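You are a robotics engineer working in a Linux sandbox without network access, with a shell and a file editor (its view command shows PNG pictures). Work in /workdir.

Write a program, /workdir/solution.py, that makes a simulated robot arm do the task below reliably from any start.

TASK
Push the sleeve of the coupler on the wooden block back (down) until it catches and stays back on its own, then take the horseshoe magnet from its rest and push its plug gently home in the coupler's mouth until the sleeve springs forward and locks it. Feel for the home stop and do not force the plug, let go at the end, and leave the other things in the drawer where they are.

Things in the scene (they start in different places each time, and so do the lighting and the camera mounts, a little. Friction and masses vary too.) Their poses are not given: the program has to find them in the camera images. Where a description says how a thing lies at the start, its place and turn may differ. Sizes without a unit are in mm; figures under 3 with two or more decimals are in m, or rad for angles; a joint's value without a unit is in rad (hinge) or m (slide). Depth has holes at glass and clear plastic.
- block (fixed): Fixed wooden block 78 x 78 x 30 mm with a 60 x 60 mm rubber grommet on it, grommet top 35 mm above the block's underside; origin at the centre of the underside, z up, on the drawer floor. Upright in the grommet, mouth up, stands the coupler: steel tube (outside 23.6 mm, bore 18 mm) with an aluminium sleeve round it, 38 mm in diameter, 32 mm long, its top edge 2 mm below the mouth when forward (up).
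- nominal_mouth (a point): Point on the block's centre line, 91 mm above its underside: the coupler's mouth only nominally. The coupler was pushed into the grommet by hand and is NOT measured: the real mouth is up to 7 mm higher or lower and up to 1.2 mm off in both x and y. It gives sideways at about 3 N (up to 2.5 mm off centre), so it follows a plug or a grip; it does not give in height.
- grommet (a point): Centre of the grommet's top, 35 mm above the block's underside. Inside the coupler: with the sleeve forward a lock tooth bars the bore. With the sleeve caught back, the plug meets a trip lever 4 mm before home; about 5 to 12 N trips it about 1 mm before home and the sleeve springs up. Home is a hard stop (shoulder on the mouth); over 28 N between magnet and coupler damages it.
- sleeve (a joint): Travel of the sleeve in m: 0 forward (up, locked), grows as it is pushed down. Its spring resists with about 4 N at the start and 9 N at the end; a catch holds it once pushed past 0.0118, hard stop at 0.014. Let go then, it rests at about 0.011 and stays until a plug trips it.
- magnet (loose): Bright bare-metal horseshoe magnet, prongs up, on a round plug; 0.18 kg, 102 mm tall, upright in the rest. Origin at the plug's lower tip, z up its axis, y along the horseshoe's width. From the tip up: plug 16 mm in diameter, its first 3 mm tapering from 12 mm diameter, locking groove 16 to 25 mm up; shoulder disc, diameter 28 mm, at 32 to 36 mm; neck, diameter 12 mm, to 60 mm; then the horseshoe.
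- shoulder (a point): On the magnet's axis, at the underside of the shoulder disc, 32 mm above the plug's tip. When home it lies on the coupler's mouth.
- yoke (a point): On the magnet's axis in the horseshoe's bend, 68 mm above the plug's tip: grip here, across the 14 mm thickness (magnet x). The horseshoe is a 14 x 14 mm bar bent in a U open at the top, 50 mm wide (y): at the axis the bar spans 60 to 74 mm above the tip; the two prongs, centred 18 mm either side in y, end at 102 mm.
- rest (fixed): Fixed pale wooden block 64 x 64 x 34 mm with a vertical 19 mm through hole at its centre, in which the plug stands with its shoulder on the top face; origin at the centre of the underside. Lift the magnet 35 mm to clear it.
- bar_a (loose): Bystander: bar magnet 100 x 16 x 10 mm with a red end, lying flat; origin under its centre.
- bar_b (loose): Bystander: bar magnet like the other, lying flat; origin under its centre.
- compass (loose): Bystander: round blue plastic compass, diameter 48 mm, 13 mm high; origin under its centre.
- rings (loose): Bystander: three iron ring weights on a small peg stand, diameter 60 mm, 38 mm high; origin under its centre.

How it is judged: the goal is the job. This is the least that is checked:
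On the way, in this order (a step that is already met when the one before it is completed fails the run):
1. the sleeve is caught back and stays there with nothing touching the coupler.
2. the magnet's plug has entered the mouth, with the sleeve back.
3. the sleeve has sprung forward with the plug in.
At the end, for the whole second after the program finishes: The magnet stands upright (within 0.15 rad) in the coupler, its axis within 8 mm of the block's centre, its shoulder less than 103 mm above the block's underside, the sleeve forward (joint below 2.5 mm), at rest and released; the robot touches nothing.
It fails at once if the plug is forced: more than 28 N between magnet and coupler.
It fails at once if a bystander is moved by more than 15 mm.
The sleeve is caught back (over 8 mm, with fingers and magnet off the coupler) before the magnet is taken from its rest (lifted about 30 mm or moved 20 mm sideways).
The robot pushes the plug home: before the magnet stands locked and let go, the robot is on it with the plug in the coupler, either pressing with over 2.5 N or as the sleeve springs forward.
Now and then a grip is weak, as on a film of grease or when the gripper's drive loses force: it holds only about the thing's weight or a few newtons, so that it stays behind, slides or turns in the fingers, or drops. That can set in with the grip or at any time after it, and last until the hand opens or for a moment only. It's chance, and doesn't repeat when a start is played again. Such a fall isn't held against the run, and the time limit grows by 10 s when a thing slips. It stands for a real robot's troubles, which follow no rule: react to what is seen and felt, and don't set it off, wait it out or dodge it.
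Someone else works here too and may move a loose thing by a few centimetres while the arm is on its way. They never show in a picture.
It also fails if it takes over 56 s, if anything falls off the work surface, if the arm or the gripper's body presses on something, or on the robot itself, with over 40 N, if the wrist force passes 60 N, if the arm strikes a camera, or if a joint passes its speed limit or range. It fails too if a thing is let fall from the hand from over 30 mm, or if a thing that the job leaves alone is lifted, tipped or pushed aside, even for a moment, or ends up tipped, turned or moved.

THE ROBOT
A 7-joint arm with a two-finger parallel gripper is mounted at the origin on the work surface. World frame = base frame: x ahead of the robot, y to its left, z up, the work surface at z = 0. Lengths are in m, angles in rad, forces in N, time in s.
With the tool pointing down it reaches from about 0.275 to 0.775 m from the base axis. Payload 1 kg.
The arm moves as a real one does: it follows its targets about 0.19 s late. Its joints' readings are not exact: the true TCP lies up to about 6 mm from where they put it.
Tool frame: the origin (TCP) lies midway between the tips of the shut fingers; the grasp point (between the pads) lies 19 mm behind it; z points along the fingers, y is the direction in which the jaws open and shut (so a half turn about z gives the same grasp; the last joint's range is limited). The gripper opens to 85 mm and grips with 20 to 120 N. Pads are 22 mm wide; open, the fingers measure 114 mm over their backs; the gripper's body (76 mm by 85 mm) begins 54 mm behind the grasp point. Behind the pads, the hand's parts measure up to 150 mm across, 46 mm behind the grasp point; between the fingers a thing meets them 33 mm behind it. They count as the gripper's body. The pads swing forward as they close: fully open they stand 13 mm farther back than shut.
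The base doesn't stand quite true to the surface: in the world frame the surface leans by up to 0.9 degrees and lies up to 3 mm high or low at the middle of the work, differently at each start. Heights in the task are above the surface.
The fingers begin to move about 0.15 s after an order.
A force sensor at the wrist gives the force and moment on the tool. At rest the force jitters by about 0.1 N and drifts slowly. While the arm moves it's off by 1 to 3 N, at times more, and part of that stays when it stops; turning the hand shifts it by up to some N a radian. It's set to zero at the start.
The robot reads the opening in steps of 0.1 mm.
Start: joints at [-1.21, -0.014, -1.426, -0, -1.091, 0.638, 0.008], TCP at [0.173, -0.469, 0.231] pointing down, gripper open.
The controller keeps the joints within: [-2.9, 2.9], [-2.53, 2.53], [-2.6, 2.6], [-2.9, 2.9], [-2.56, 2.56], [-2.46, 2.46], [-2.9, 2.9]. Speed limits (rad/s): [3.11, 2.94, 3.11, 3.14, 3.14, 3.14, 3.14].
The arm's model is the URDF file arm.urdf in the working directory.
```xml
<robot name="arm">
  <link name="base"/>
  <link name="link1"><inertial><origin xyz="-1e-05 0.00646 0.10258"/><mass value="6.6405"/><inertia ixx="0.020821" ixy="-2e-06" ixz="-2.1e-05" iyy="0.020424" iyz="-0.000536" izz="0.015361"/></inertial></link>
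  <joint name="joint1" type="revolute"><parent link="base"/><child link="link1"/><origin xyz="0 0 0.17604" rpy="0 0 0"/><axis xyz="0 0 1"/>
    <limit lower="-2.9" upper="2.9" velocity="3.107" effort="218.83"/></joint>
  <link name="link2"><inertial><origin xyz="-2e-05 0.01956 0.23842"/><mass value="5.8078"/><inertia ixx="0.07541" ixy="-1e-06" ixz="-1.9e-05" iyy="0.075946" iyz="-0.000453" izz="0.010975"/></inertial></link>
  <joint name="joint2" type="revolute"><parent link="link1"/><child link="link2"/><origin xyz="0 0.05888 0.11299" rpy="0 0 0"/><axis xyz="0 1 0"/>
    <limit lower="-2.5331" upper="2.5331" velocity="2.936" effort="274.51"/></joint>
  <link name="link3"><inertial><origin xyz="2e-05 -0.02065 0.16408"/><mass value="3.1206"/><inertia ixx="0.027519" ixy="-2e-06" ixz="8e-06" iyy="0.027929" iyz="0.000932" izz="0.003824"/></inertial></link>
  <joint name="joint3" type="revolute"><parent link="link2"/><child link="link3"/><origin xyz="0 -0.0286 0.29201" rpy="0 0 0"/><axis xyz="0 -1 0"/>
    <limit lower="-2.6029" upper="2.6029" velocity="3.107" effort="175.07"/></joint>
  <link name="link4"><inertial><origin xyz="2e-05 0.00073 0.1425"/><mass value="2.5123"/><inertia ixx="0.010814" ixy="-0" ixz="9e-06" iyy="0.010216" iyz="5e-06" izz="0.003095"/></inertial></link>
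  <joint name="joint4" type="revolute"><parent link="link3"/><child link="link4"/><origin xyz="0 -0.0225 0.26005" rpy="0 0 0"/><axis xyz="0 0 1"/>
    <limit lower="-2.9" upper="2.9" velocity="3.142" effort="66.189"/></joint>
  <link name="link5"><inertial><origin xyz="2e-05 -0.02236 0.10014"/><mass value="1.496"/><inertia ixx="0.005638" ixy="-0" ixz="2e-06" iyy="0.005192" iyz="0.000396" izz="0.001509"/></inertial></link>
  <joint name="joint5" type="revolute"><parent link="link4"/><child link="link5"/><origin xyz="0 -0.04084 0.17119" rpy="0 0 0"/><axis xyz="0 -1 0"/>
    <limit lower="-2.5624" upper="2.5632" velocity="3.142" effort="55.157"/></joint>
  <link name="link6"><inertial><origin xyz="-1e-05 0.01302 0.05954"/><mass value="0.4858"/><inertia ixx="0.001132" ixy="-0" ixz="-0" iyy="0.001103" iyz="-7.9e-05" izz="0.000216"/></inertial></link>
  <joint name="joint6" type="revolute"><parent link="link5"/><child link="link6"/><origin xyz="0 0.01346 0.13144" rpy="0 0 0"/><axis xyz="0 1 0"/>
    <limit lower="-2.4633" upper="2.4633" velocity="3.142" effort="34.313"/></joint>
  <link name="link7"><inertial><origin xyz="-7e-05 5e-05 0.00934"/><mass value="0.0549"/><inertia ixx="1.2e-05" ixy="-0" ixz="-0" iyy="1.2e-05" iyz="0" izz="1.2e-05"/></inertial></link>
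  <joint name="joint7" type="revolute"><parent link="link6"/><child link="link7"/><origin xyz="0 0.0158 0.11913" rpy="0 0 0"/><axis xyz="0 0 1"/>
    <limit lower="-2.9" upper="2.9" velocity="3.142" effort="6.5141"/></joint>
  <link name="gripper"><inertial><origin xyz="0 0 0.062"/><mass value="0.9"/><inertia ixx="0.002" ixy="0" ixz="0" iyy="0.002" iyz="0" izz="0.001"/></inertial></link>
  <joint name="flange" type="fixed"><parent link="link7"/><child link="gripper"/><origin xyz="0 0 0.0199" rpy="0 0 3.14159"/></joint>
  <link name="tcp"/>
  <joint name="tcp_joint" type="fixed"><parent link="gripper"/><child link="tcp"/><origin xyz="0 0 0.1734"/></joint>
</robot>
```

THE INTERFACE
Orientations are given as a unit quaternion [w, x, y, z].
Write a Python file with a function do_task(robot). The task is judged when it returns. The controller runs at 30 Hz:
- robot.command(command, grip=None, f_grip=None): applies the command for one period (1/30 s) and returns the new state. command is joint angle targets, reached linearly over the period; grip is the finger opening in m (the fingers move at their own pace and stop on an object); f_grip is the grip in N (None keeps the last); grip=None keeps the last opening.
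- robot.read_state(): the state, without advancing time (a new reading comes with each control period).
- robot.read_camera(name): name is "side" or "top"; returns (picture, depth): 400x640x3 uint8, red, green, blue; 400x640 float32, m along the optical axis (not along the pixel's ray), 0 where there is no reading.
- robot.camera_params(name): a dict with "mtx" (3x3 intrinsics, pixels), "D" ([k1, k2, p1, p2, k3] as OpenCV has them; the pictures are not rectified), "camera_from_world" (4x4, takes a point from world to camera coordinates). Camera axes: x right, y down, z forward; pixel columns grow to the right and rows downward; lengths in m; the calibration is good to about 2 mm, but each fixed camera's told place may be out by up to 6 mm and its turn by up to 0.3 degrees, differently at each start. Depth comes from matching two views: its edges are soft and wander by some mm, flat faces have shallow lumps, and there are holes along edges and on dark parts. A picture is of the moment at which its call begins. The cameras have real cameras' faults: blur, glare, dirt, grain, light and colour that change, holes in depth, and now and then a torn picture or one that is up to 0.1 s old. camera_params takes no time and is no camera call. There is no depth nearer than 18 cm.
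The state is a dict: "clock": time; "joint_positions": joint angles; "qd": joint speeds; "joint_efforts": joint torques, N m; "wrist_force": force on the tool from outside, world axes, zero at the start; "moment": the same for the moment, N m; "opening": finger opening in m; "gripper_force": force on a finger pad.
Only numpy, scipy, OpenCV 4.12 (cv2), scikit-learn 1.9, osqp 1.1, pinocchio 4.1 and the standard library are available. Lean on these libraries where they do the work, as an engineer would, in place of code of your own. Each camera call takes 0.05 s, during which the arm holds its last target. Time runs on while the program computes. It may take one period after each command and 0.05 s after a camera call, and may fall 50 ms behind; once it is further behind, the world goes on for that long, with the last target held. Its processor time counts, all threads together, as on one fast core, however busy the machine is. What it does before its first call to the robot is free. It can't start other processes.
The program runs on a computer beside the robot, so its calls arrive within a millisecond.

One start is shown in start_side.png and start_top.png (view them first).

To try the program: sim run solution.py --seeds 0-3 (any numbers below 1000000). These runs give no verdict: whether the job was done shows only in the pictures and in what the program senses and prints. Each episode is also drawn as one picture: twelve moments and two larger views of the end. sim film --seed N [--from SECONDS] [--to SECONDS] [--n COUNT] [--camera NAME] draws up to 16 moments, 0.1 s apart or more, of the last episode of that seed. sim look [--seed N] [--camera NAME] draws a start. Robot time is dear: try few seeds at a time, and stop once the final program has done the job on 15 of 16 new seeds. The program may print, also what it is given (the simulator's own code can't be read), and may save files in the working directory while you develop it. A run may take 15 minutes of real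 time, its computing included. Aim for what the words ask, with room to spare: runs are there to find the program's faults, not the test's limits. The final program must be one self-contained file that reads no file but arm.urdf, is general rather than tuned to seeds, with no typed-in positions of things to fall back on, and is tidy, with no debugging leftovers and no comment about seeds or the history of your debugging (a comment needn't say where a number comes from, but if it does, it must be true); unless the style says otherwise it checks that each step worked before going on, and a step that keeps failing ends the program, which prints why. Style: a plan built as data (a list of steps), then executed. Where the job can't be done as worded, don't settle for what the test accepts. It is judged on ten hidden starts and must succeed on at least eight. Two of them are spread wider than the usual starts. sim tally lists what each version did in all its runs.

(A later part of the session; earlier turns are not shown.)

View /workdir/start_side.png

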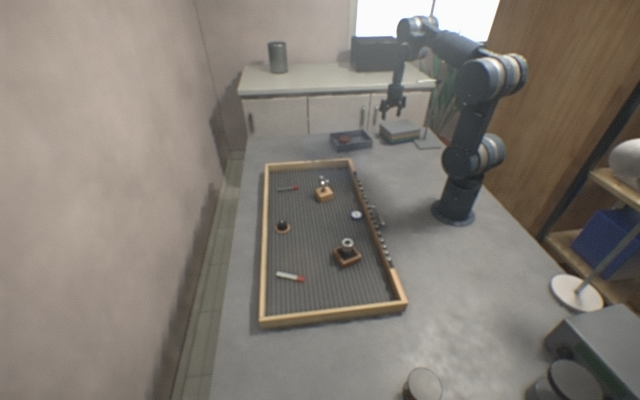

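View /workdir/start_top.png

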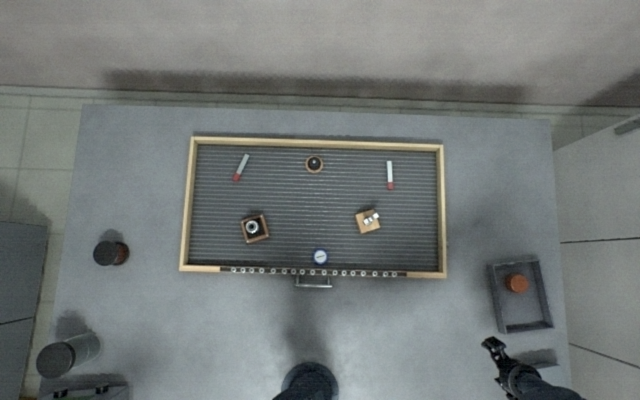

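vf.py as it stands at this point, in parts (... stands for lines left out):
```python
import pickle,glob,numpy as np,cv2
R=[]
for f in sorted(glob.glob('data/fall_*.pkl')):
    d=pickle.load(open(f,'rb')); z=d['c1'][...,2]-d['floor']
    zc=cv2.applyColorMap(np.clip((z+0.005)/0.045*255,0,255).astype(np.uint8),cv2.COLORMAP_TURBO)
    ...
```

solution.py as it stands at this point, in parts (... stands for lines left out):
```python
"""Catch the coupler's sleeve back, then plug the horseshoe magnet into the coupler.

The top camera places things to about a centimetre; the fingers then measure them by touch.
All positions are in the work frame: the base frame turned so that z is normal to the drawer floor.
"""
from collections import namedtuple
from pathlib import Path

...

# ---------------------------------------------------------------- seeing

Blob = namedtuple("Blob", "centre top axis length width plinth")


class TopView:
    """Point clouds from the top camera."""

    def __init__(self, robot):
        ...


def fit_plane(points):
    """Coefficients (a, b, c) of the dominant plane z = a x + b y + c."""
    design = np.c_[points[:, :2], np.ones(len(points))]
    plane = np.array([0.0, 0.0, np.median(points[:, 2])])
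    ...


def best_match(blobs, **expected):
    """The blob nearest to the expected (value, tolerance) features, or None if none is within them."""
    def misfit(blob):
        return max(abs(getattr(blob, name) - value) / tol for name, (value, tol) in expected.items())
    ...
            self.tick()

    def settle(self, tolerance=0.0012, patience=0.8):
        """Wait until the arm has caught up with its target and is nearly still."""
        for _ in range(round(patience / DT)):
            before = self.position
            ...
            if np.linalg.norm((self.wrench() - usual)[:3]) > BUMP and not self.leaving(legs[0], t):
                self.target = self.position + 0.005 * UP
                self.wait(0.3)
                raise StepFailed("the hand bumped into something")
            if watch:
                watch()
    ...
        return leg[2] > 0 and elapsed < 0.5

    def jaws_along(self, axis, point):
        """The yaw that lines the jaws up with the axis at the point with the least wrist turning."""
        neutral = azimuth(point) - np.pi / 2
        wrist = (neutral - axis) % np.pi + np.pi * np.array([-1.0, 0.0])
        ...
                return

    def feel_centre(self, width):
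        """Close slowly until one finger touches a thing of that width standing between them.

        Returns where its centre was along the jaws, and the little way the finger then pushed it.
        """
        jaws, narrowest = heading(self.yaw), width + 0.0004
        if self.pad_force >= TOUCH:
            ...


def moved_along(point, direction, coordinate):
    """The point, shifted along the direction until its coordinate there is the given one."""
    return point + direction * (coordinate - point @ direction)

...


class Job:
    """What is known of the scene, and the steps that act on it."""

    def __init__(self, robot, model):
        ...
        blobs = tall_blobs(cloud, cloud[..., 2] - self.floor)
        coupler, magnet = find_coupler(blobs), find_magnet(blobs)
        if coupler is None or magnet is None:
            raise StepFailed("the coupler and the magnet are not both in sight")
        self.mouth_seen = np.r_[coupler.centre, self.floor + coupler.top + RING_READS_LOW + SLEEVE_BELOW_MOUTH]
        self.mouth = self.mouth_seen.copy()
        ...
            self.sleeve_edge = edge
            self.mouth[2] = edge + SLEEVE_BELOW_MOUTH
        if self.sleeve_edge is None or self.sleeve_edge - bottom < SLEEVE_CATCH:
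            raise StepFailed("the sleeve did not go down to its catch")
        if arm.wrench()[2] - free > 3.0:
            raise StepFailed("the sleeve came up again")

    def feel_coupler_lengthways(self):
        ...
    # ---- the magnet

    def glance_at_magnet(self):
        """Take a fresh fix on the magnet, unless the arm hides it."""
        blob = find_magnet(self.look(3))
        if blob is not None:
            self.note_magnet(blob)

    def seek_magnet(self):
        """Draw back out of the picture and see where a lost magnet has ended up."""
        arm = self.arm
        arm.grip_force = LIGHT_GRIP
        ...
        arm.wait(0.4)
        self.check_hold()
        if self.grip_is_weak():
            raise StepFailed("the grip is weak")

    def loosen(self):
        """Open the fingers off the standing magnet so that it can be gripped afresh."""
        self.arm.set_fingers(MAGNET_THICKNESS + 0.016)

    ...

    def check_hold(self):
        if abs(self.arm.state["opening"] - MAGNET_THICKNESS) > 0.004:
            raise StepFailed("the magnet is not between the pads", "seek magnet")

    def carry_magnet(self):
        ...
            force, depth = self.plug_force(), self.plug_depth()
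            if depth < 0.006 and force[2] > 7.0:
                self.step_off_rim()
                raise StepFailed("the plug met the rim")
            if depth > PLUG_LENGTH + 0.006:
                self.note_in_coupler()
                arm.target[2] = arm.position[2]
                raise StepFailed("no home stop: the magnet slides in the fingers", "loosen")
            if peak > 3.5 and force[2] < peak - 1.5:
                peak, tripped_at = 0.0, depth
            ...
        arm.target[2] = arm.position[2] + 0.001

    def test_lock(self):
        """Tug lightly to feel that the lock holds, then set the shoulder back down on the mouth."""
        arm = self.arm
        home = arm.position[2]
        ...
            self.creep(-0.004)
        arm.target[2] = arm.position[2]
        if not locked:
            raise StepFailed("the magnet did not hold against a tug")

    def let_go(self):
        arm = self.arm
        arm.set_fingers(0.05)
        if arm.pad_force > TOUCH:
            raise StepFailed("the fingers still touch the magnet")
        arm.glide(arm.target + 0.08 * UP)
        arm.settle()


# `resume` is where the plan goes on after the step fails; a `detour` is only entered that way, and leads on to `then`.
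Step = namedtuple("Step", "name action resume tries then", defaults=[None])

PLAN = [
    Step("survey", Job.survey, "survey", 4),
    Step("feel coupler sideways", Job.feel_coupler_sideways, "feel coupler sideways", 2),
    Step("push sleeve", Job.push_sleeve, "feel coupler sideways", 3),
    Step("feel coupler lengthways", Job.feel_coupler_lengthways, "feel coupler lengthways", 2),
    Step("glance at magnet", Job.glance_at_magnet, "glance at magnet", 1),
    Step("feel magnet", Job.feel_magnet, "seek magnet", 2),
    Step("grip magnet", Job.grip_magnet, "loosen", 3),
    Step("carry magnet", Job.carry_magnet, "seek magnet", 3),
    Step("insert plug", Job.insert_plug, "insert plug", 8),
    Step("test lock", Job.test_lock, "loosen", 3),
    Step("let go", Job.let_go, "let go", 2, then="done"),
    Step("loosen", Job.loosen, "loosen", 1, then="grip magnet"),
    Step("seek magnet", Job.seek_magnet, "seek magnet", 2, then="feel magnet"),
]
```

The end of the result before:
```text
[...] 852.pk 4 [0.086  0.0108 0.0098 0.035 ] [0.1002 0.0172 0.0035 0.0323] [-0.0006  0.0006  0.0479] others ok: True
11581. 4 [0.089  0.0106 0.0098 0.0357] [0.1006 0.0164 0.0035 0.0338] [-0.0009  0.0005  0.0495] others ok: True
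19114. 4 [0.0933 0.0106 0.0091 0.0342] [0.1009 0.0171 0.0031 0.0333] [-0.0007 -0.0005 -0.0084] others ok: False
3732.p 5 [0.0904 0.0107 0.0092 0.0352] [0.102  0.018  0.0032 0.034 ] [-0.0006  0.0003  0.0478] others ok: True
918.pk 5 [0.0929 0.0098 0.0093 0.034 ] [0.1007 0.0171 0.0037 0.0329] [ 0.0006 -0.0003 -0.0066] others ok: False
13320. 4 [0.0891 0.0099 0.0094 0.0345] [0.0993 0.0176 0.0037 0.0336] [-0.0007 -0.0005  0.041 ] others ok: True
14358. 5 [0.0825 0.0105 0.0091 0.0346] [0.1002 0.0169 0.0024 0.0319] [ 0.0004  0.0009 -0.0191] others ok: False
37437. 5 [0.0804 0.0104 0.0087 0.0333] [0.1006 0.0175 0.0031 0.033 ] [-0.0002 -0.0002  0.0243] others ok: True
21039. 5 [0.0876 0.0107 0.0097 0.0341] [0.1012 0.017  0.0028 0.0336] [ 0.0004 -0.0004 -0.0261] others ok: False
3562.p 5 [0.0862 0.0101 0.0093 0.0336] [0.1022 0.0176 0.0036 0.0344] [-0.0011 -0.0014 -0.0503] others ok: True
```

```bash
cd /workdir; cp solution.py v1_solution.bak; cat > solution.py <<'E'
"""Catch the coupler's sleeve back, then plug the horseshoe magnet into the coupler.

The top camera places things to about a centimetre; the fingers then measure them by touch, with
the arm held still, because its joints stick and slip in small moves. The job is the list PLAN.
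Positions are in the work frame: the base frame turned so that z is normal to the drawer floor.
"""
from collections import namedtuple

import cv2
import numpy as np
import pinocchio as pin
from scipy.spatial import cKDTree

DT = 1 / 30
UP = np.array([0.0, 0.0, 1.0])

# The things (m, N).
SLEEVE_DIAMETER = 0.038
SLEEVE_STOP = 0.014
SLEEVE_CATCH = 0.0118
SLEEVE_BELOW_MOUTH = 0.002
RING_READS_LOW = 0.003       # soft depth edges flatten the coupler's narrow top
MAGNET_WIDTH = 0.050
MAGNET_THICKNESS = 0.014
MAGNET_HEIGHT = 0.102
MAGNET_WEIGHT = 1.8
PLUG_LENGTH = 0.032
PLUG_TIP_IN_REST = 0.002     # above the floor
PLUG_DEPTH_STANDING = 0.030  # let go in the coupler, the plug stands between the trip lever and home

# The hand (m, N).
WIDE_OPEN = 0.085
PAD_WIDTH = 0.022
PUSH_OPENING = 0.028         # the finger tips clear the tube and land on the sleeve's top edge
TCP_ABOVE_TIP = 0.055        # pads on the yoke, prongs clear of the palm
LIGHT_GRIP = 20.0
FIRM_GRIP = 60.0
TOUCH = 0.08                 # pad force that counts as contact
BUMP = 15.0                  # jump in wrist force that ends a free move

# The insertion (m, N).
HOVER = 0.028                # plug tip over the mouth; leaves room for a magnet that has slid down
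RIM_DEPTH = 0.012            # a stop shallower than this is the rim
RIM_FORCE = 7.0
HOME_FORCE = 8.0             # enough once the trip lever has let go
TRIP_FORCE = 15.0            # more than the stiffest trip lever needs
TUG_FORCE = 6.0              # more than friction in the bore
RIM_SEARCH = [(radius * np.sin(angle), radius * np.cos(angle), 0.0)
              for radius, angles in ((0.005, (0, 180, 60, 240, 120, 300)), (0.0087, (30, 210, 150, 330, 90, 270)))
              for angle in np.radians(angles)]


class StepFailed(Exception):
    """A step did not work; `resume` names the step to go on from, if not the plan's usual one."""

    def __init__(self, why, resume=None):
        super().__init__(why)
        self.resume = resume


def heading(angle):
    return np.array([np.cos(angle), np.sin(angle), 0.0])


def azimuth(point):
    return np.arctan2(point[1], point[0])


def at_height(point, z):
    return np.array([point[0], point[1], z])


def turn(yaw, lean=0.0):
    """Rotation by `lean` about x, then by `yaw` about z."""
    return pin.rpy.rpyToMatrix(lean, 0.0, yaw)


def moved_along(point, direction, coordinate):
    """The point, shifted along the direction until its coordinate there is the given one."""
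    return point + direction * (coordinate - point @ direction)


# ---------------------------------------------------------------- seeing

Blob = namedtuple("Blob", "centre top axis length width plinth")

# How a fallen magnet rests: the magnet axes (0: x, 1: y) that point across and up, the rise of its own
# axis, its tip's height, its width between the jaws, and the TCP for a grip (from the tip, above the floor).
Lie = namedtuple("Lie", "across up slope tip_height width grip_distance grip_height")
FLAT = Lie(1, 0, np.radians(-6.0), 0.0177, MAGNET_WIDTH, 0.091, 0.006)
ON_EDGE = Lie(0, 1, np.radians(12.0), 0.0072, MAGNET_THICKNESS, 0.068, 0.022)
Fallen = namedtuple("Fallen", "misfit lie tip direction")


class TopView:
    """Point clouds from the top camera."""

    def __init__(self, robot):
        self.robot = robot
        params = robot.camera_params("top")
        pixels = np.dstack(np.meshgrid(np.arange(640), np.arange(400))).astype(np.float32)
        flat = cv2.undistortPoints(pixels.reshape(-1, 1, 2), params["mtx"], params["D"])
        pose = np.linalg.inv(params["camera_from_world"])
        self.rays = np.dstack([flat.reshape(400, 640, 2), np.ones((400, 640))]) @ pose[:3, :3].T
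        self.eye = pose[:3, 3]

    def cloud(self, frames):
        """Base-frame point per pixel from the median depth; holes land on the camera itself."""
        depths = np.sort([self.robot.read_camera("top")[1] for _ in range(frames)], axis=0)
        valid = (depths > 0).sum(axis=0)
        middle = np.minimum(frames - valid + valid // 2, frames - 1)
        return self.eye + self.rays * np.take_along_axis(depths, middle[None], 0)[0][..., None]


def fit_plane(points):
    """Coefficients (a, b, c) of the dominant plane z = a x + b y + c."""
    design = np.c_[points[:, :2], np.ones(len(points))]
    plane = np.array([0.0, 0.0, np.median(points[:, 2])])
    for tolerance in (0.015, 0.008, 0.005, 0.004):
        near = np.abs(points[:, 2] - design @ plane) < tolerance
        plane = np.linalg.lstsq(design[near], points[near, 2], rcond=None)[0]
    return plane


def drawer_floor(cloud):
    """Points of the drawer's floor: the large patch of low ground that best fills its convex outline."""
    plane = fit_plane(cloud[np.abs(cloud[..., 2]) < 0.03][::11])
    low = np.abs(cloud[..., 2] - cloud[..., :2] @ plane[:2] - plane[2]) < 0.015
    _, labels, stats, _ = cv2.connectedComponentsWithStats(low.astype(np.uint8), connectivity=4)
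    patches = [(labels == label).astype(np.uint8) for label in np.flatnonzero(stats[:, 4] > 12000) if label]
    if not patches:
        raise StepFailed("the drawer is not in sight")
    patch = max(patches, key=lambda p: p.sum() / cv2.contourArea(cv2.convexHull(cv2.findNonZero(p))))
    return cloud[cv2.erode(patch, np.ones((5, 5), np.uint8)) > 0][::3]


def inside(outline, point):
    return cv2.pointPolygonTest(outline, (float(point[0]), float(point[1])), False) > 0


def tall_blobs(relief, outline):
    """Describe the top of each small, tall thing in the drawer; `relief` is (x, y, height) per pixel."""
    mask = (relief[..., 2] > 0.066) & (relief[..., 2] < 0.2)
    count, labels, stats, _ = cv2.connectedComponentsWithStats(mask.astype(np.uint8))
    blobs = []
    for label in range(1, count):
        left, row, cols, rows, area = stats[label]
        if not 30 <= area <= 400:
            continue
        window = np.s_[max(row - 15, 0):row + rows + 15, max(left - 15, 0):left + cols + 15]
        xy, z, own = relief[window][..., :2], relief[window][..., 2], labels[window] == label
        top = np.percentile(z[own], 90)
        cap = xy[own & (z > top - 0.012)]
        if len(cap) < 10 or not inside(outline, cap.mean(axis=0)):
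            continue
        spread, axes = np.linalg.eigh(np.cov(cap.T))
        centre = axes @ np.percentile(cap @ axes, [10, 90], axis=0).mean(axis=0)
        around = np.abs(np.linalg.norm(xy - centre, axis=2) - 0.028) < 0.004
        plinth = np.median(z[around]) if around.any() else 0.0
        blobs.append(Blob(centre, top, azimuth(axes[:, 1]), *np.sqrt(np.abs(spread[::-1])), plinth))
    return blobs


def best_match(blobs, **expected):
    """The blob nearest to the expected (value, tolerance) features, or None if none is within them."""
    def misfit(blob):
        return max(abs(getattr(blob, name) - value) / tol for name, (value, tol) in expected.items())
    best = min(blobs, key=misfit, default=None)
    return best if best is not None and misfit(best) < 1 else None


def find_coupler(blobs):
    return best_match(blobs, top=(0.087, 0.018), length=(0.0105, 0.004), width=(0.0095, 0.003),
                      plinth=(0.035, 0.02))


def find_magnet(blobs, tip_height):
    return best_match(blobs, top=(tip_height + MAGNET_HEIGHT, 0.016), length=(0.018, 0.005),
                      width=(0.0035, 0.003), plinth=(0.034, 0.02))


def magnet_solid():
    """Points filling the magnet, in its own frame."""
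    x, y, z = np.mgrid[-14:15, -25:26, 0:103].reshape(3, -1)
    radius = np.select([z < 16, z < 25, z < 32, z <= 36, z <= 60], [8, 6, 8, 14, 6], -1)
    bend = np.hypot(y, np.minimum(z - 85, 0))
    solid = (np.hypot(x, y) <= radius) | ((np.abs(x) <= 7) & (bend >= 11) & (bend <= 25))
    return np.c_[x, y, z][solid] / 1000


def lying_template(lie, cell, half):
    """Height map of the lying magnet as the camera blurs it: rows along it, its middle at the centre."""
    solid = magnet_solid()
    along = solid[:, 2] * np.cos(lie.slope) - solid[:, lie.up] * np.sin(lie.slope) - MAGNET_HEIGHT / 2
    height = solid[:, 2] * np.sin(lie.slope) + solid[:, lie.up] * np.cos(lie.slope) + lie.tip_height
    fine = np.zeros((4 * half + 1, 4 * half + 1), np.float32)
    cells = np.rint(np.c_[along, solid[:, lie.across]] * 2 / cell).astype(int) + 2 * half
    np.maximum.at(fine, tuple(cells.T), height)
    return cv2.GaussianBlur(fine, (0, 0), 0.0025 * 2 / cell)[::2, ::2]


def find_fallen_magnet(relief, earlier, outline, cell=0.002, half=30):
    """Match the lying magnet's height maps wherever something new has turned up in the drawer."""
    new = (relief[..., 2] - earlier[..., 2] > 0.006) & (relief[..., 2] < 0.07)
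    new = cv2.morphologyEx(new.astype(np.uint8), cv2.MORPH_CLOSE, np.ones((3, 3), np.uint8))
    _, labels, stats, _ = cv2.connectedComponentsWithStats(new)
    spots = [relief[labels == label][:, :2].mean(axis=0) for label in np.flatnonzero(stats[:, 4] > 35) if label]
    templates = [(lie, lying_template(lie, cell, half)) for lie in (FLAT, ON_EDGE)]
    grid = np.moveaxis(np.mgrid[-half - 22:half + 23, -half - 22:half + 23], 0, -1) * cell
    fits = []
    for spot in (spot for spot in spots if inside(outline, spot)):
        near = relief[(np.abs(relief[..., :2] - spot).max(axis=2) < 0.12) & (relief[..., 2] < 0.2)]
        seen = near[cKDTree(near[:, :2]).query(spot + grid, k=2)[1], 2].mean(axis=2).astype(np.float32)
        for lie, template in templates:
            for degrees in range(0, 360, 4):
                shape = cv2.warpAffine(template, cv2.getRotationMatrix2D((half, half), degrees, 1), template.shape)
                misfit = cv2.matchTemplate(seen, shape, cv2.TM_SQDIFF, mask=(shape > 0.0003).astype(np.float32))
                place = np.unravel_index(misfit.argmin(), misfit.shape)
                direction = heading(np.radians(degrees))
                middle = spot + grid[place[0] + half, place[1] + half]
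                tip = np.r_[middle, lie.tip_height] - direction * MAGNET_HEIGHT / 2
                fits.append(Fallen(misfit.min() / (shape ** 2).sum(), lie, tip, direction))
    best = min(fits, key=lambda fit: fit.misfit, default=None)
    return best if best is not None and best.misfit < 0.2 else None


def hand_has_room(relief, fallen, tcp, yaw, lean, opening):
    """Whether the hand can come straight down to this pose without meeting anything but the magnet."""
    points = relief[(relief[..., 2] > 0.007) & (relief[..., 2] < 0.2)]
    points = points[np.linalg.norm(points[:, :2] - tcp[:2], axis=1) < 0.2]
    across, along = ((points - fallen.tip) @ np.c_[heading(yaw), fallen.direction]).T
    own = (np.abs(across) < fallen.lie.width / 2 + 0.005) & (np.abs(along - MAGNET_HEIGHT / 2) < 0.058)
    columns = np.vstack([points[~own] * [1, 1, share] for share in (1.0, 0.75, 0.5, 0.25)])
    wide, thick, behind = np.abs((local := (columns - tcp) @ turn(yaw, lean))[:, :2]).T.tolist() + [local[:, 2]]
    stations = [0.0, 0.035, 0.06]
    return not np.any((behind > -0.002)
                      & (wide < np.interp(behind, stations, [opening / 2 + 0.012, opening / 2 + 0.02, 0.077]))
                      & (thick < np.interp(behind, stations, [0.013, 0.018, 0.044])))


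# ---------------------------------------------------------------- moving

def pad_setback(opening):
    """Roughly how far the finger tips stand behind the TCP."""
    return 0.013 * (opening / WIDE_OPEN) ** 2.5


class Arm:
    """Cartesian control of the tool: the jaws move along `yaw`, and `lean` tips the tool about that line."""

    ACTIVE = [0, 1, 2, 3, 4, 6]  # joint 6 is set by the wrist's reach, so each pose has one posture
    WRIST_TO_TCP = 0.312

    def __init__(self, robot, model):
        self.robot, self.model, self.data = robot, model, model.createData()
        self.tcp = model.getFrameId("tcp")
        self.state = robot.read_state()
        self.q = np.array(self.state["joint_positions"], float)
        self.wrist_bend = self.q[5]
        self.opening, self.grip_force = WIDE_OPEN, LIGHT_GRIP
        self.recent = [self._wrench()]
        self.set_floor_normal(UP)

    def set_floor_normal(self, normal):
        self.frame = pin.Quaternion.FromTwoVectors(UP, normal).matrix()
        pose = self._forward(self.q)
        self.target = self.frame.T @ pose.translation
        self.yaw, self.lean = azimuth(self.frame.T @ pose.rotation[:, 1]), 0.0

    def _forward(self, q):
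        pin.framesForwardKinematics(self.model, self.data, q)
        return self.data.oMf[self.tcp]

    def _inverse(self):
        position = self.frame @ self.target
        rotation = self.frame @ turn(self.yaw, self.lean) @ np.array([[0, 1, 0], [1, 0, 0], [0, 0, -1]])
        reach = np.linalg.norm((position - self.WRIST_TO_TCP * rotation[:, 2])[:2])
        q = self.q.copy()
        q[5] = np.interp(reach, [0.2, 0.38, 0.55, 0.78], [0.0, self.wrist_bend, self.wrist_bend, 1.6])
        for _ in range(12):
            pose = self._forward(q)
            error = np.r_[position - pose.translation, pin.log3(rotation @ pose.rotation.T)]
            if np.abs(error).max() < 1e-6:
                break
            jac = pin.computeFrameJacobian(self.model, self.data, q, self.tcp, pin.LOCAL_WORLD_ALIGNED)
            jac = jac[:, self.ACTIVE]
            q[self.ACTIVE] += np.linalg.solve(jac.T @ jac + 1e-5 * np.eye(6), jac.T @ error)
        if np.abs(error).max() > 0.002 or np.any(np.abs(q) > self.model.upperPositionLimit - 0.03):
            raise StepFailed("the pose is out of the arm's reach", "give up")
        return q

    def _wrench(self):
        return np.r_[self.state["wrist_force"], self.state["moment"]]

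    @property
    def position(self):
        return self.frame.T @ self._forward(np.array(self.state["joint_positions"])).translation

    @property
    def pad_force(self):
        return self.state["gripper_force"]

    def wrench(self, samples=1):
        return np.mean(self.recent[-samples:], axis=0)

    def tick(self):
        step = self._inverse() - self.q
        self.q = self.q + step / max(1.0, np.abs(step).max() / (2.4 * DT))
        self.state = self.robot.command(self.q, self.opening, self.grip_force)
        self.recent = self.recent[-9:] + [self._wrench()]

    def wait(self, seconds):
        for _ in range(round(seconds / DT)):
            self.tick()

    def settle(self, patience=0.8):
        """Wait until the arm has caught up with its target and is nearly still."""
        for _ in range(round(patience / DT)):
            before = self.position
            self.tick()
            if (np.linalg.norm(self.position - self.target) < 0.0012
                    and np.linalg.norm(self.position - before) < 0.003 * DT
                    and np.abs(self.state["joint_positions"] - self.q).max() < 0.02):
                return

    def glide(self, *points, yaw=None, lean=None, watch=None):
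        """Move through the points on overlapping minimum-jerk legs, turning on the last one."""
        start, angles = self.target.copy(), np.array([self.yaw, self.lean])
        legs = np.diff([start, *points], axis=0)
        swing = np.array([self.yaw if yaw is None else yaw, self.lean if lean is None else lean]) - angles
        spans = 0.2 + 2.0 * np.sqrt(np.linalg.norm(legs, axis=1))
        spans[-1] = max(spans[-1], 0.15 + np.abs(swing) @ [0.8, 1.4])
        begins = np.r_[0.0, np.cumsum(spans[:-1] - 0.4 * np.minimum(spans[:-1], spans[1:]))]
        for t in np.arange(DT, begins[-1] + spans[-1] + DT, DT):
            u = np.clip((t - begins) / spans, 0, 1)
            done = u ** 3 * (10 - 15 * u + 6 * u * u)
            self.target = start + done @ legs
            self.yaw, self.lean = angles + done[-1] * swing
            usual = self.wrench(10)
            self.tick()
            lifting_off = legs[0, 2] > 0 and t < 0.6
            if not lifting_off and np.linalg.norm((self.wrench() - usual)[:3]) > BUMP:
                self.target = self.position + 0.005 * UP
                self.wait(0.3)
                raise StepFailed("the hand bumped into something")
            if watch:
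                watch()

    def back_off(self, distance):
        """Rise until the joints, which stick on reversing, have really lifted the tool that far."""
        bottom = self.position[2]
        self.target[2] = bottom + 0.003
        while self.position[2] < bottom + distance and self.target[2] < bottom + distance + 0.02:
            self.target[2] += 0.02 * DT
            self.tick()

    def jaws_along(self, axis, point):
        """The yaw that lines the jaws up with the axis at the point with the least wrist turning."""
        neutral = azimuth(point) - np.pi / 2
        wrist = (neutral - axis) % np.pi - np.array([np.pi, 0.0])
        return neutral - min(wrist[np.abs(wrist) < 2.3], key=lambda w: abs(w - self.q[6]) + 0.3 * abs(w))

    def set_fingers(self, opening):
        self.opening = opening
        for _ in range(round(1.0 / DT)):
            self.tick()
            if abs(self.state["opening"] - opening) < 0.001:
                return

    def feel_centre(self, width):
        """Close slowly until one finger touches a thing of that width standing between them.

        Returns where its centre was along the jaws, and the little way the finger then pushed it.
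        """
        jaws, narrowest = heading(self.yaw), width + 0.0004
        if self.pad_force >= TOUCH:
            self.set_fingers(min(self.state["opening"] + 0.012, WIDE_OPEN))
            self.wait(0.3)
        give_up = self.state["clock"] + 3.0
        while self.pad_force < TOUCH:
            if self.state["opening"] < narrowest + 0.0003:
                return self.position @ jaws, 0.0
            if self.state["clock"] > give_up:
                raise StepFailed("the fingers do not close")
            self.opening = max(self.opening - 0.018 * DT, narrowest)
            self.tick()
        free = np.mean(self.recent[:5], axis=0)
        first, origin = self.state["opening"] + 0.0003, self.position @ jaws
        self.opening, least = min(first + 0.006, WIDE_OPEN), first
        for _ in range(4):
            self.tick()
            least = min(least, self.state["opening"])
        side = np.sign((self.wrench(4) - free)[3:] @ np.cross(jaws, UP))
        return origin + side * (first - width) / 2, -side * (first - least) / 2


# ---------------------------------------------------------------- the job

class Job:
    """What is known of the scene, and the steps that act on it."""

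    def __init__(self, robot, model):
        self.arm = Arm(robot, model)
        self.view = TopView(robot)
        self.lookout = None              # where the hand hides nothing from the camera
        self.floor = 0.0                 # the floor's height as the camera has it
        self.outline = None              # of the drawer's floor
        self.first_relief = self.relief = None
        self.mouth_seen = None           # the coupler's mouth as the camera has it
        self.mouth = None                # the same, refined by touch
        self.sleeve_edge = None          # height of the forward sleeve's top edge, by touch
        self.magnet_seen = None          # the standing plug's tip as the camera has it
        self.magnet = None               # the same, refined by touch
        self.magnet_axis = 0.0           # direction of the horseshoe's width
        self.in_coupler = False          # the magnet stands in the coupler, not in the rest
        self.fallen = None               # how the magnet lies, if it has dropped
        self.held_width = MAGNET_THICKNESS
        self.tip_in_hand = np.zeros(3)   # the plug's tip from the TCP, at zero yaw
        self.hanging = np.zeros(3)       # wrist force with the magnet held free
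        self.rim_shifts = iter(())

    def fly_over(self, point, yaw, lean=0.0, watch=None):
        arm = self.arm
        height = max(arm.target[2], self.floor + 0.14)
        climb = [at_height(arm.target, height)] if arm.target[2] < height else []
        arm.glide(*climb, at_height(point, height), yaw=yaw, lean=lean, watch=watch)

    def touch_from_camera(self, point):
        """Correct a point seen by the camera with the error that touch found at the coupler."""
        return point + self.mouth - self.mouth_seen

    # ---- looking

    def look(self, frames):
        self.relief = self.view.cloud(frames) @ self.arm.frame - self.floor * UP
        return tall_blobs(self.relief, self.outline)

    def spot_magnet(self, blobs, tip_height=PLUG_TIP_IN_REST):
        blob = find_magnet(blobs, tip_height)
        if blob is not None:
            self.magnet_seen, self.magnet_axis = np.r_[blob.centre, self.floor + tip_height], blob.axis
        return blob is not None

    def survey(self):
        arm, cloud = self.arm, self.view.cloud(5)
        floor = drawer_floor(cloud)
        plane = fit_plane(floor)
        arm.set_floor_normal(np.r_[-plane[:2], 1.0])
        self.floor, self.lookout = plane[2], arm.target.copy()
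        self.outline = cv2.convexHull((floor @ arm.frame)[:, :2].astype(np.float32))
        self.first_relief = cloud @ arm.frame - self.floor * UP
        blobs = tall_blobs(self.first_relief, self.outline)
        coupler = find_coupler(blobs)
        if coupler is None or not self.spot_magnet(blobs):
            raise StepFailed("the coupler and the magnet are not both in sight")
        self.mouth_seen = np.r_[coupler.centre, self.floor + coupler.top + RING_READS_LOW + SLEEVE_BELOW_MOUTH]
        self.mouth = self.mouth_seen.copy()

    def glance_at_magnet(self):
        """Take a fresh fix on the magnet, unless the arm hides it."""
        self.spot_magnet(self.look(3))

    def seek_magnet(self):
        """Draw back out of the picture and see where a lost magnet has ended up."""
        arm = self.arm
        arm.grip_force = LIGHT_GRIP
        arm.set_fingers(self.held_width + 0.02)
        arm.glide(at_height(arm.target, self.lookout[2]), self.lookout,
                  yaw=azimuth(self.lookout) - np.pi / 2, lean=0.0)
        blobs = self.look(5)
        self.in_coupler = self.spot_magnet(blobs, self.mouth_seen[2] - self.floor - PLUG_DEPTH_STANDING)
        if self.in_coupler or self.spot_magnet(blobs):
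            return "feel magnet"
        self.fallen = find_fallen_magnet(self.relief, self.first_relief, self.outline)
        if self.fallen is None:
            raise StepFailed("the magnet neither stands in the rest or the coupler nor lies on the floor")
        return "pick up fallen magnet"

    # ---- the sleeve

    def feel_coupler(self):
        arm = self.arm
        arm.opening = SLEEVE_DIAMETER + 0.030
        arm.settle()
        self.mouth = moved_along(self.mouth, heading(arm.yaw), sum(arm.feel_centre(SLEEVE_DIAMETER)))

    def feel_coupler_sideways(self):
        arm = self.arm
        arm.set_fingers(WIDE_OPEN)
        self.fly_over(self.mouth, azimuth(self.mouth) - np.pi / 2)
        arm.glide(self.mouth - 0.031 * UP)
        self.feel_coupler()

    def push_sleeve(self):
        """Press the sleeve to its stop with the finger tips, back off, and check that it stays down."""
        arm = self.arm
        arm.opening = max(arm.opening, 0.06)
        arm.glide(self.mouth + 0.016 * UP)
        arm.opening = PUSH_OPENING
        arm.wait(0.4)
        free, edge = arm.wrench(5)[2], None
        while (force := arm.wrench()[2] - free) < 12.5:
            if edge is None and force > 2.0 and arm.pad_force > TOUCH:
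                edge = arm.position[2] + 0.0003
            if arm.target[2] < (self.mouth[2] - 0.028 if edge is None else edge - SLEEVE_STOP - 0.007):
                break
            near_stop = edge is not None and arm.target[2] < edge - SLEEVE_CATCH
            arm.target[2] -= (0.006 if near_stop else 0.016) * DT
            arm.tick()
        bottom = arm.position[2]
        arm.back_off(0.006)
        if edge is not None and edge - bottom > SLEEVE_STOP / 2:
            self.sleeve_edge = edge
            self.mouth[2] = edge + SLEEVE_BELOW_MOUTH
        if self.sleeve_edge is None or self.sleeve_edge - bottom < SLEEVE_CATCH:
            raise StepFailed("the sleeve did not go down to its catch")
        if arm.wrench()[2] - free > 3.0:
            raise StepFailed("the sleeve came up again")

    def feel_coupler_lengthways(self):
        arm = self.arm
        arm.set_fingers(0.08)
        arm.glide(self.mouth - 0.034 * UP, yaw=arm.jaws_along(azimuth(self.mouth), self.mouth))
        self.feel_coupler()
        arm.opening = WIDE_OPEN

    # ---- the magnet

    def feel_magnet(self):
        """Touch the standing magnet across its width, then across its thickness."""
        arm = self.arm
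        self.magnet = self.touch_from_camera(self.magnet_seen)
        self.held_width, self.tip_in_hand = MAGNET_THICKNESS, -TCP_ABOVE_TIP * UP
        arm.opening = WIDE_OPEN
        self.fly_over(self.magnet, arm.jaws_along(self.magnet_axis, self.magnet))
        arm.glide(self.magnet + (TCP_ABOVE_TIP + 0.006) * UP)
        arm.opening = MAGNET_WIDTH + 0.018
        arm.settle()
        self.magnet = moved_along(self.magnet, heading(arm.yaw), sum(arm.feel_centre(MAGNET_WIDTH)))
        arm.opening = 0.075
        arm.glide(self.magnet + TCP_ABOVE_TIP * UP, yaw=arm.jaws_along(self.magnet_axis + np.pi / 2, self.magnet))
        arm.set_fingers(MAGNET_THICKNESS + 0.02)
        arm.settle()
        self.magnet = moved_along(self.magnet, heading(arm.yaw), arm.feel_centre(MAGNET_THICKNESS)[0])

    def grip_is_weak(self):
        return self.arm.pad_force < self.arm.grip_force / 2

    def check_hold(self):
        if abs(self.arm.state["opening"] - self.held_width) > 0.004:
            raise StepFailed("the magnet is not between the pads", "seek magnet")

    def close_on_magnet(self, force):
        arm = self.arm
        self.hanging = arm.wrench(3)[:3] - MAGNET_WEIGHT * UP
        self.tip_in_hand = turn(-arm.yaw) @ (self.magnet - arm.position) * [0, 1, 1]
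        arm.opening, arm.grip_force = 0.0, force
        arm.wait(0.45)
        self.check_hold()
        if self.grip_is_weak():
            raise StepFailed("the grip is weak")

    def grip_magnet(self):
        """Grip the standing magnet; lightly in the coupler, as the closing pads press it down."""
        arm = self.arm
        arm.glide(self.magnet - turn(arm.yaw) @ self.tip_in_hand)
        arm.opening = self.held_width + 0.008
        arm.settle()
        self.close_on_magnet(LIGHT_GRIP if self.in_coupler else FIRM_GRIP)

    def loosen(self):
        """Open the fingers off the standing magnet so that it can be gripped afresh."""
        self.arm.set_fingers(self.held_width + 0.016)
        return "grip magnet"

    def hover_over_mouth(self, *via, yaw, lean, watch):
        """Bring the plug's tip over the mouth, passing over the `via` points at that height."""
        arm = self.arm
        above = self.mouth + HOVER * UP - turn(yaw) @ self.tip_in_hand
        arm.glide(*(at_height(point, above[2]) for point in via), above, yaw=yaw, lean=lean, watch=watch)
        arm.settle()
        self.hanging = arm.wrench(4)[:3]
        self.rim_shifts = iter(np.diff([np.zeros(3), *RIM_SEARCH], axis=0))

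    def carry_magnet(self):
        arm, grasp = self.arm, self.arm.target.copy()

        def watch():
            self.check_hold()
            if self.grip_is_weak() and arm.target[2] < grasp[2] + 0.75 * PLUG_LENGTH:
                arm.target[2] = arm.position[2]
                arm.wait(0.2)
                raise StepFailed("the grip went weak with the plug still in the rest", "loosen")

        if not self.in_coupler:
            self.hover_over_mouth(grasp, yaw=arm.yaw + azimuth(self.mouth) - azimuth(grasp), lean=0.0, watch=watch)

    def pick_up_fallen_magnet(self):
        """Grip the lying horseshoe with the tool leaning towards the plug, so that less turning stands it up."""
        arm, (_, lie, tip, direction) = self.arm, self.fallen
        grip = at_height(tip + lie.grip_distance * direction, lie.grip_height)
        yaw, opening = arm.jaws_along(azimuth(direction) + np.pi / 2, grip), lie.width + 0.016
        sense = np.sign(direction @ heading(yaw + np.pi / 2))
        lean = next((lean for lean in -sense * np.radians([25, 35, 12])
                     if hand_has_room(self.relief, self.fallen, grip, yaw, lean, opening)), None)
        if lean is None:
            raise StepFailed("the fingers cannot get at the fallen magnet without disturbing something")
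        self.magnet, grip = (self.touch_from_camera(point + self.floor * UP) for point in (tip, grip))
        arm.opening, self.held_width = opening, lie.width
        self.fly_over(grip, yaw, lean)
        arm.glide(grip + 0.008 * UP * (lie is FLAT))
        arm.settle()
        if lie is FLAT:
            self.magnet[2] = self.feel_floor(grip[2]) + lie.tip_height
        self.close_on_magnet(FIRM_GRIP)
        return "stand magnet up"

    def feel_floor(self, expected):
        """Touch the floor with the open fingers, then make room for the pads to swing forward."""
        arm = self.arm
        while arm.pad_force < 0.5:
            if arm.target[2] < expected - 0.02:
                raise StepFailed("the floor is not where it was seen")
            arm.target[2] -= 0.012 * DT
            arm.tick()
        floor = arm.position[2] + pad_setback(arm.opening) * np.cos(arm.lean) - PAD_WIDTH / 2 * abs(np.sin(arm.lean))
        arm.back_off(0.002)
        arm.target[2] = arm.position[2] + 0.002
        arm.settle(patience=0.4)
        return floor

    def stand_magnet_up(self):
        """Carry the lying magnet to the coupler and tip the hand sideways, wrist over the drawer, till it hangs."""
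        arm = self.arm
        sense = np.sign(self.fallen.direction @ heading(arm.yaw + np.pi / 2))
        swing = sense * (np.pi / 2 - self.fallen.lie.slope)
        lean = arm.lean + swing
        self.tip_in_hand = turn(0.0, swing) @ self.tip_in_hand
        inward = np.sign(np.cross(self.mouth, np.r_[self.outline.mean(axis=(0, 1)), 0.0])[2])
        yaw = azimuth(self.mouth) - (np.pi if sense * inward > 0 else 0.0)
        high = self.mouth[2] + HOVER - self.tip_in_hand[2]
        arm.glide(at_height(arm.target, high), at_height(self.mouth, high), yaw=yaw, lean=0.0, watch=self.check_hold)
        self.hover_over_mouth(yaw=yaw, lean=lean, watch=self.check_hold)
        return "insert plug"

    # ---- the plug

    def plug_depth(self):
        return self.mouth[2] - self.arm.position[2] - self.tip_in_hand[2]

    def plug_force(self):
        return self.arm.wrench()[:3] - self.hanging

    def side_load(self):
        """The sideways force on the plug beyond what the yielding coupler takes up."""
        side = at_height(self.plug_force(), 0.0)
        return side * (1.0 - 5.0 / max(np.linalg.norm(side), 5.0))

    def creep(self, speed):
        """One period up or down with the magnet, giving way to side load."""
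        self.arm.target += (np.clip(0.001 * self.side_load(), -0.004, 0.004) + speed * UP) * DT
        self.arm.tick()
        self.check_hold()

    def step_off_rim(self):
        """Lift clear, and shift the way the taper is pushed or else to the search pattern's next point."""
        arm, load = self.arm, self.side_load()
        shift = 0.002 * load / np.linalg.norm(load) if load.any() else turn(arm.yaw) @ next(self.rim_shifts, 0 * UP)
        arm.back_off(0.002)
        arm.glide(at_height(arm.target + shift, arm.position[2] + 0.003), watch=self.check_hold)
        arm.wait(0.15)

    def note_in_coupler(self):
        self.in_coupler = True
        self.magnet = at_height(self.arm.position + turn(self.arm.yaw) @ self.tip_in_hand,
                                self.mouth[2] - PLUG_DEPTH_STANDING)

    def insert_plug(self):
        """Feed the plug down over the trip lever until the home stop is felt."""
        arm = self.arm
        peak, tripped_at = 0.0, -np.inf
        while True:
            force, depth = self.plug_force(), self.plug_depth()
            if depth < RIM_DEPTH and force[2] > RIM_FORCE:
                self.step_off_rim()
                raise StepFailed("the plug met the rim")
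            if depth > PLUG_LENGTH + 0.008:
                self.note_in_coupler()
                arm.target[2] = arm.position[2]
                raise StepFailed("no home stop: the magnet slides in the fingers", "loosen")
            if peak > 3.5 and force[2] < peak - 1.5:
                peak, tripped_at = 0.0, depth
            peak = max(peak, force[2])
            if np.linalg.norm(force) > (HOME_FORCE if depth < tripped_at + 0.0015 else TRIP_FORCE) + 3.0:
                break
            if force[2] > (HOME_FORCE if depth < tripped_at + 0.0015 else TRIP_FORCE):
                break
            self.creep(-0.011 if force[2] < 2.0 and depth < PLUG_LENGTH - 0.007 else -0.004)
        self.note_in_coupler()
        arm.target[2] = arm.position[2] + 0.001

    def test_lock(self):
        """Tug lightly to feel that the lock holds, then set the shoulder back down on the mouth."""
        arm = self.arm
        home = arm.position[2]
        while ((force := self.plug_force()[2]) > -TUG_FORCE
               and arm.position[2] < home + 0.007 and arm.target[2] < home + 0.015):
            self.creep(0.008 if force > 2.0 else 0.003)
        arm.target[2] = arm.position[2] - 0.002
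        while self.plug_force()[2] < 2.5 and arm.position[2] > home + 0.0006 and arm.target[2] > home - 0.008:
            self.creep(-0.004)
        arm.target[2] = arm.position[2]
        if force > -TUG_FORCE:
            raise StepFailed("the magnet did not hold against a tug")

    def let_go(self):
        arm = self.arm
        arm.set_fingers(self.held_width + 0.03)
        if arm.pad_force > TOUCH:
            raise StepFailed("the fingers still touch the magnet")
        arm.glide(arm.target + 0.08 * UP)
        arm.settle()
        return "done"


# A step leads on to the next one unless its action names another. After a failure the plan goes on
# from `resume`, until the step has failed `tries` times. The steps after "let go" are recoveries.
Step = namedtuple("Step", "name action resume tries")

PLAN = [
    Step("survey", Job.survey, "survey", 4),
    Step("feel coupler sideways", Job.feel_coupler_sideways, "feel coupler sideways", 2),
    Step("push sleeve", Job.push_sleeve, "feel coupler sideways", 3),
    Step("feel coupler lengthways", Job.feel_coupler_lengthways, "feel coupler lengthways", 2),
    Step("glance at magnet", Job.glance_at_magnet, "glance at magnet", 1),
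    Step("feel magnet", Job.feel_magnet, "seek magnet", 2),
    Step("grip magnet", Job.grip_magnet, "loosen", 3),
    Step("carry magnet", Job.carry_magnet, "seek magnet", 3),
    Step("insert plug", Job.insert_plug, "insert plug", len(RIM_SEARCH) + 1),
    Step("test lock", Job.test_lock, "loosen", 3),
    Step("let go", Job.let_go, "let go", 2),
    Step("loosen", Job.loosen, "loosen", 1),
    Step("seek magnet", Job.seek_magnet, "seek magnet", 2),
    Step("pick up fallen magnet", Job.pick_up_fallen_magnet, "seek magnet", 2),
    Step("stand magnet up", Job.stand_magnet_up, "seek magnet", 2),
]


def execute(plan, job):
    names = [step.name for step in plan]
    failures = dict.fromkeys(names, 0)
    name = names[0]
    while name != "done":
        index = names.index(name)
        step = plan[index]
        try:
            name = step.action(job) or names[index + 1]
        except StepFailed as failure:
            failures[name] += 1
            print(f"{job.arm.state['clock']:.1f} s, {name}: {failure}")
            if failures[name] >= step.tries or failure.resume == "give up":
                print(f"Giving up at '{name}': {failure}.")
                return
            name = failure.resume or step.resume
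    print(f"The magnet is locked in the coupler after {job.arm.state['clock']:.1f} s.")


def do_task(robot):
    execute(PLAN, Job(robot, pin.buildModelFromUrdf("arm.urdf")))
E
python3 - <<'E'
s=open('/workdir/solution.py').read()
s=s.replace('''    wide, thick, behind = np.abs((local := (columns - tcp) @ turn(yaw, lean))[:, :2]).T.tolist() + [local[:, 2]]
''','''    local = (columns - tcp) @ turn(yaw, lean)
    wide, thick, behind = np.abs(local[:, 0]), np.abs(local[:, 1]), local[:, 2]
''')
s=s.replace('''            if np.linalg.norm(force) > (HOME_FORCE if depth < tripped_at + 0.0015 else TRIP_FORCE) + 3.0:
                break
            if force[2] > (HOME_FORCE if depth < tripped_at + 0.0015 else TRIP_FORCE):
                break
''','''            limit = HOME_FORCE if depth < tripped_at + 0.0015 else TRIP_FORCE
            if force[2] > limit or np.linalg.norm(force) > TRIP_FORCE + 3.0:
                break
''')
s=s.replace("if depth < RIM_DEPTH and force[2] > RIM_FORCE:","if depth < RIM_DEPTH and (force[2] > RIM_FORCE or np.linalg.norm(force) > TRIP_FORCE):")
open('/workdir/solution.py','w').write(s)
E
cat > off2.py <<'E'
import pickle,glob,numpy as np,time,cv2,solution as S
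np.set_printoptions(precision=4,suppress=True,linewidth=160)
cv2.setNumThreads(1)
def ol(c): return cv2.convexHull(S.drawer_floor(c)[:,:2].astype(np.float32))
for f in sorted(glob.glob('data/cl_*.pkl')):
    c=pickle.load(open(f,'rb'))[0][1].astype(float)
    plane=S.fit_plane(c[np.abs(c[...,2])<.03][::11]); low=np.abs(c[...,2]-c[...,:2]@plane[:2]-plane[2])<.015
    _,lab,st,_=cv2.connectedComponentsWithStats(low.astype(np.uint8),connectivity=4)
    o=ol(c)[:,0]
    print(f,[(int(st[l,4]),round(st[l,4]/cv2.contourArea(cv2.convexHull(cv2.findNonZero((lab==l).astype(np.uint8)))),2)) for l in np.flatnonzero(st[:,4]>3000) if l],o.min(0),o.max(0))
R=[]
for f in sorted(glob.glob('data/fall_*.pkl')):
    d=pickle.load(open(f,'rb')); r0,r1=(d[k]-d['floor']*S.UP for k in('c0','c1')); o=ol(d['c0'])
    t=time.process_time(); fa=S.find_fallen_magnet(r1,r0,o); print(f,'%.2f'%(time.process_time()-t),len(S.tall_blobs(r1,o)),fa and (fa.misfit,fa.lie is S.FLAT,fa.tip,fa.direction))
    if fa:
        grip=S.at_height(fa.tip+fa.lie.grip_distance*fa.direction,fa.lie.grip_height); yaw=S.azimuth(fa.direction)+np.pi/2
        sense=np.sign(fa.direction@S.heading(yaw+np.pi/2))
        print('   room',[S.hand_has_room(r1,fa,grip,yaw,l,fa.lie.width+.016) for l in -sense*np.radians([25,35,12])])
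        P=r1.reshape(-1,3)-S.at_height(fa.tip,0); u=P@fa.direction; v=P@S.heading(yaw); k=(u>-.03)&(u<.16)&(abs(v)<.06)
        im=np.zeros((360,570,3),np.uint8); col=cv2.applyColorMap(np.clip(P[k,2]/.05*255,0,255).astype(np.uint8)[:,None],cv2.COLORMAP_TURBO)[:,0]
        for a,b,cc in zip(u[k],v[k],col): cv2.circle(im,(int(a*3000+90),int(b*3000+180)),5,cc.tolist(),-1)
        w=fa.lie.width*1500; cv2.rectangle(im,(90,int(180-w)),(90+306,int(180+w)),(255,255,255)); cv2.line(im,(0,180),(570,180),(255,255,255)); R.append(im)
cv2.imwrite('pics/fit.png',np.vstack([np.hstack(R[:2]),np.hstack((R+R)[2:4])]))
E
OMP_NUM_THREADS=1 python3 off2.py
```

View /workdir/pics/fit.png

```text
data/cl_10918.pkl [(97431, np.float64(0.67)), (28929, np.float64(0.95))] [ 0.3958 -0.4121] [0.807  0.4219]
data/cl_11581.pkl [(95791, np.float64(0.67)), (28303, np.float64(0.95))] [ 0.4042 -0.4139] [0.8142 0.4198]
data/cl_13320.pkl [(95980, np.float64(0.67)), (28414, np.float64(0.95))] [ 0.3905 -0.4089] [0.8012 0.4255]
data/cl_14358.pkl [(95051, np.float64(0.67)), (28176, np.float64(0.95))] [ 0.3907 -0.4169] [0.7997 0.4159]
data/cl_19114.pkl [(3376, np.float64(0.56)), (97418, np.float64(0.67)), (29260, np.float64(0.95))] [ 0.3963 -0.4155] [0.8035 0.4158]
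data/cl_21039.pkl [(96628, np.float64(0.67)), (28393, np.float64(0.94))] [ 0.4005 -0.4175] [0.8125 0.4161]
data/cl_28707.pkl [(97491, np.float64(0.67)), (28423, np.float64(0.95))] [ 0.3971 -0.4136] [0.8069 0.4183]
data/cl_3562.pkl [(97767, np.float64(0.67)), (29196, np.float64(0.95))] [ 0.3983 -0.4179] [0.8088 0.4149]
data/cl_3732.pkl [(94925, np.float64(0.67)), (28320, np.float64(0.95))] [ 0.3964 -0.4167] [0.8065 0.4212]
data/cl_37437.pkl [(3066, np.float64(0.71)), (98123, np.float64(0.67)), (29125, np.float64(0.95))] [ 0.3953 -0.4224] [0.8057 0.4108]
data/cl_852.pkl [(97097, np.float64(0.66)), (28562, np.float64(0.95))] [ 0.3979 -0.4202] [0.8066 0.4123]
data/cl_918.pkl [(98272, np.float64(0.67)), (28877, np.float64(0.95))] [ 0.3953 -0.4151] [0.8062 0.4152]
data/cl_9960.pkl [(97180, np.float64(0.67)), (28643, np.float64(0.95))] [ 0.4052 -0.412 ] [0.8151 0.4251]
data/fall_15174.pkl 0.27 1 (np.float32(0.05902471), True, array([ 0.5774, -0.0322,  0.0177]), array([-0.6157, -0.788 ,  0.    ]))
   room [True, True, True]
data/fall_15198.pkl 0.27 1 (np.float32(0.071431264), True, array([0.5556, 0.1077, 0.0177]), array([0.9135, 0.4067, 0.    ]))
   room [True, True, True]
data/fall_23488.pkl 0.28 1 (np.float32(0.07283819), True, array([ 0.5169, -0.0317,  0.0177]), array([-0.5592, -0.829 ,  0.    ]))
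   room [False, False, True]
data/fall_5096.pkl 0.26 1 (np.float32(0.08616653), False, array([ 0.6089, -0.1019,  0.0072]), array([-0.1045,  0.9945,  0.    ]))
   room [True, True, True]
data/fall_7249.pkl 0.05 2 None
```

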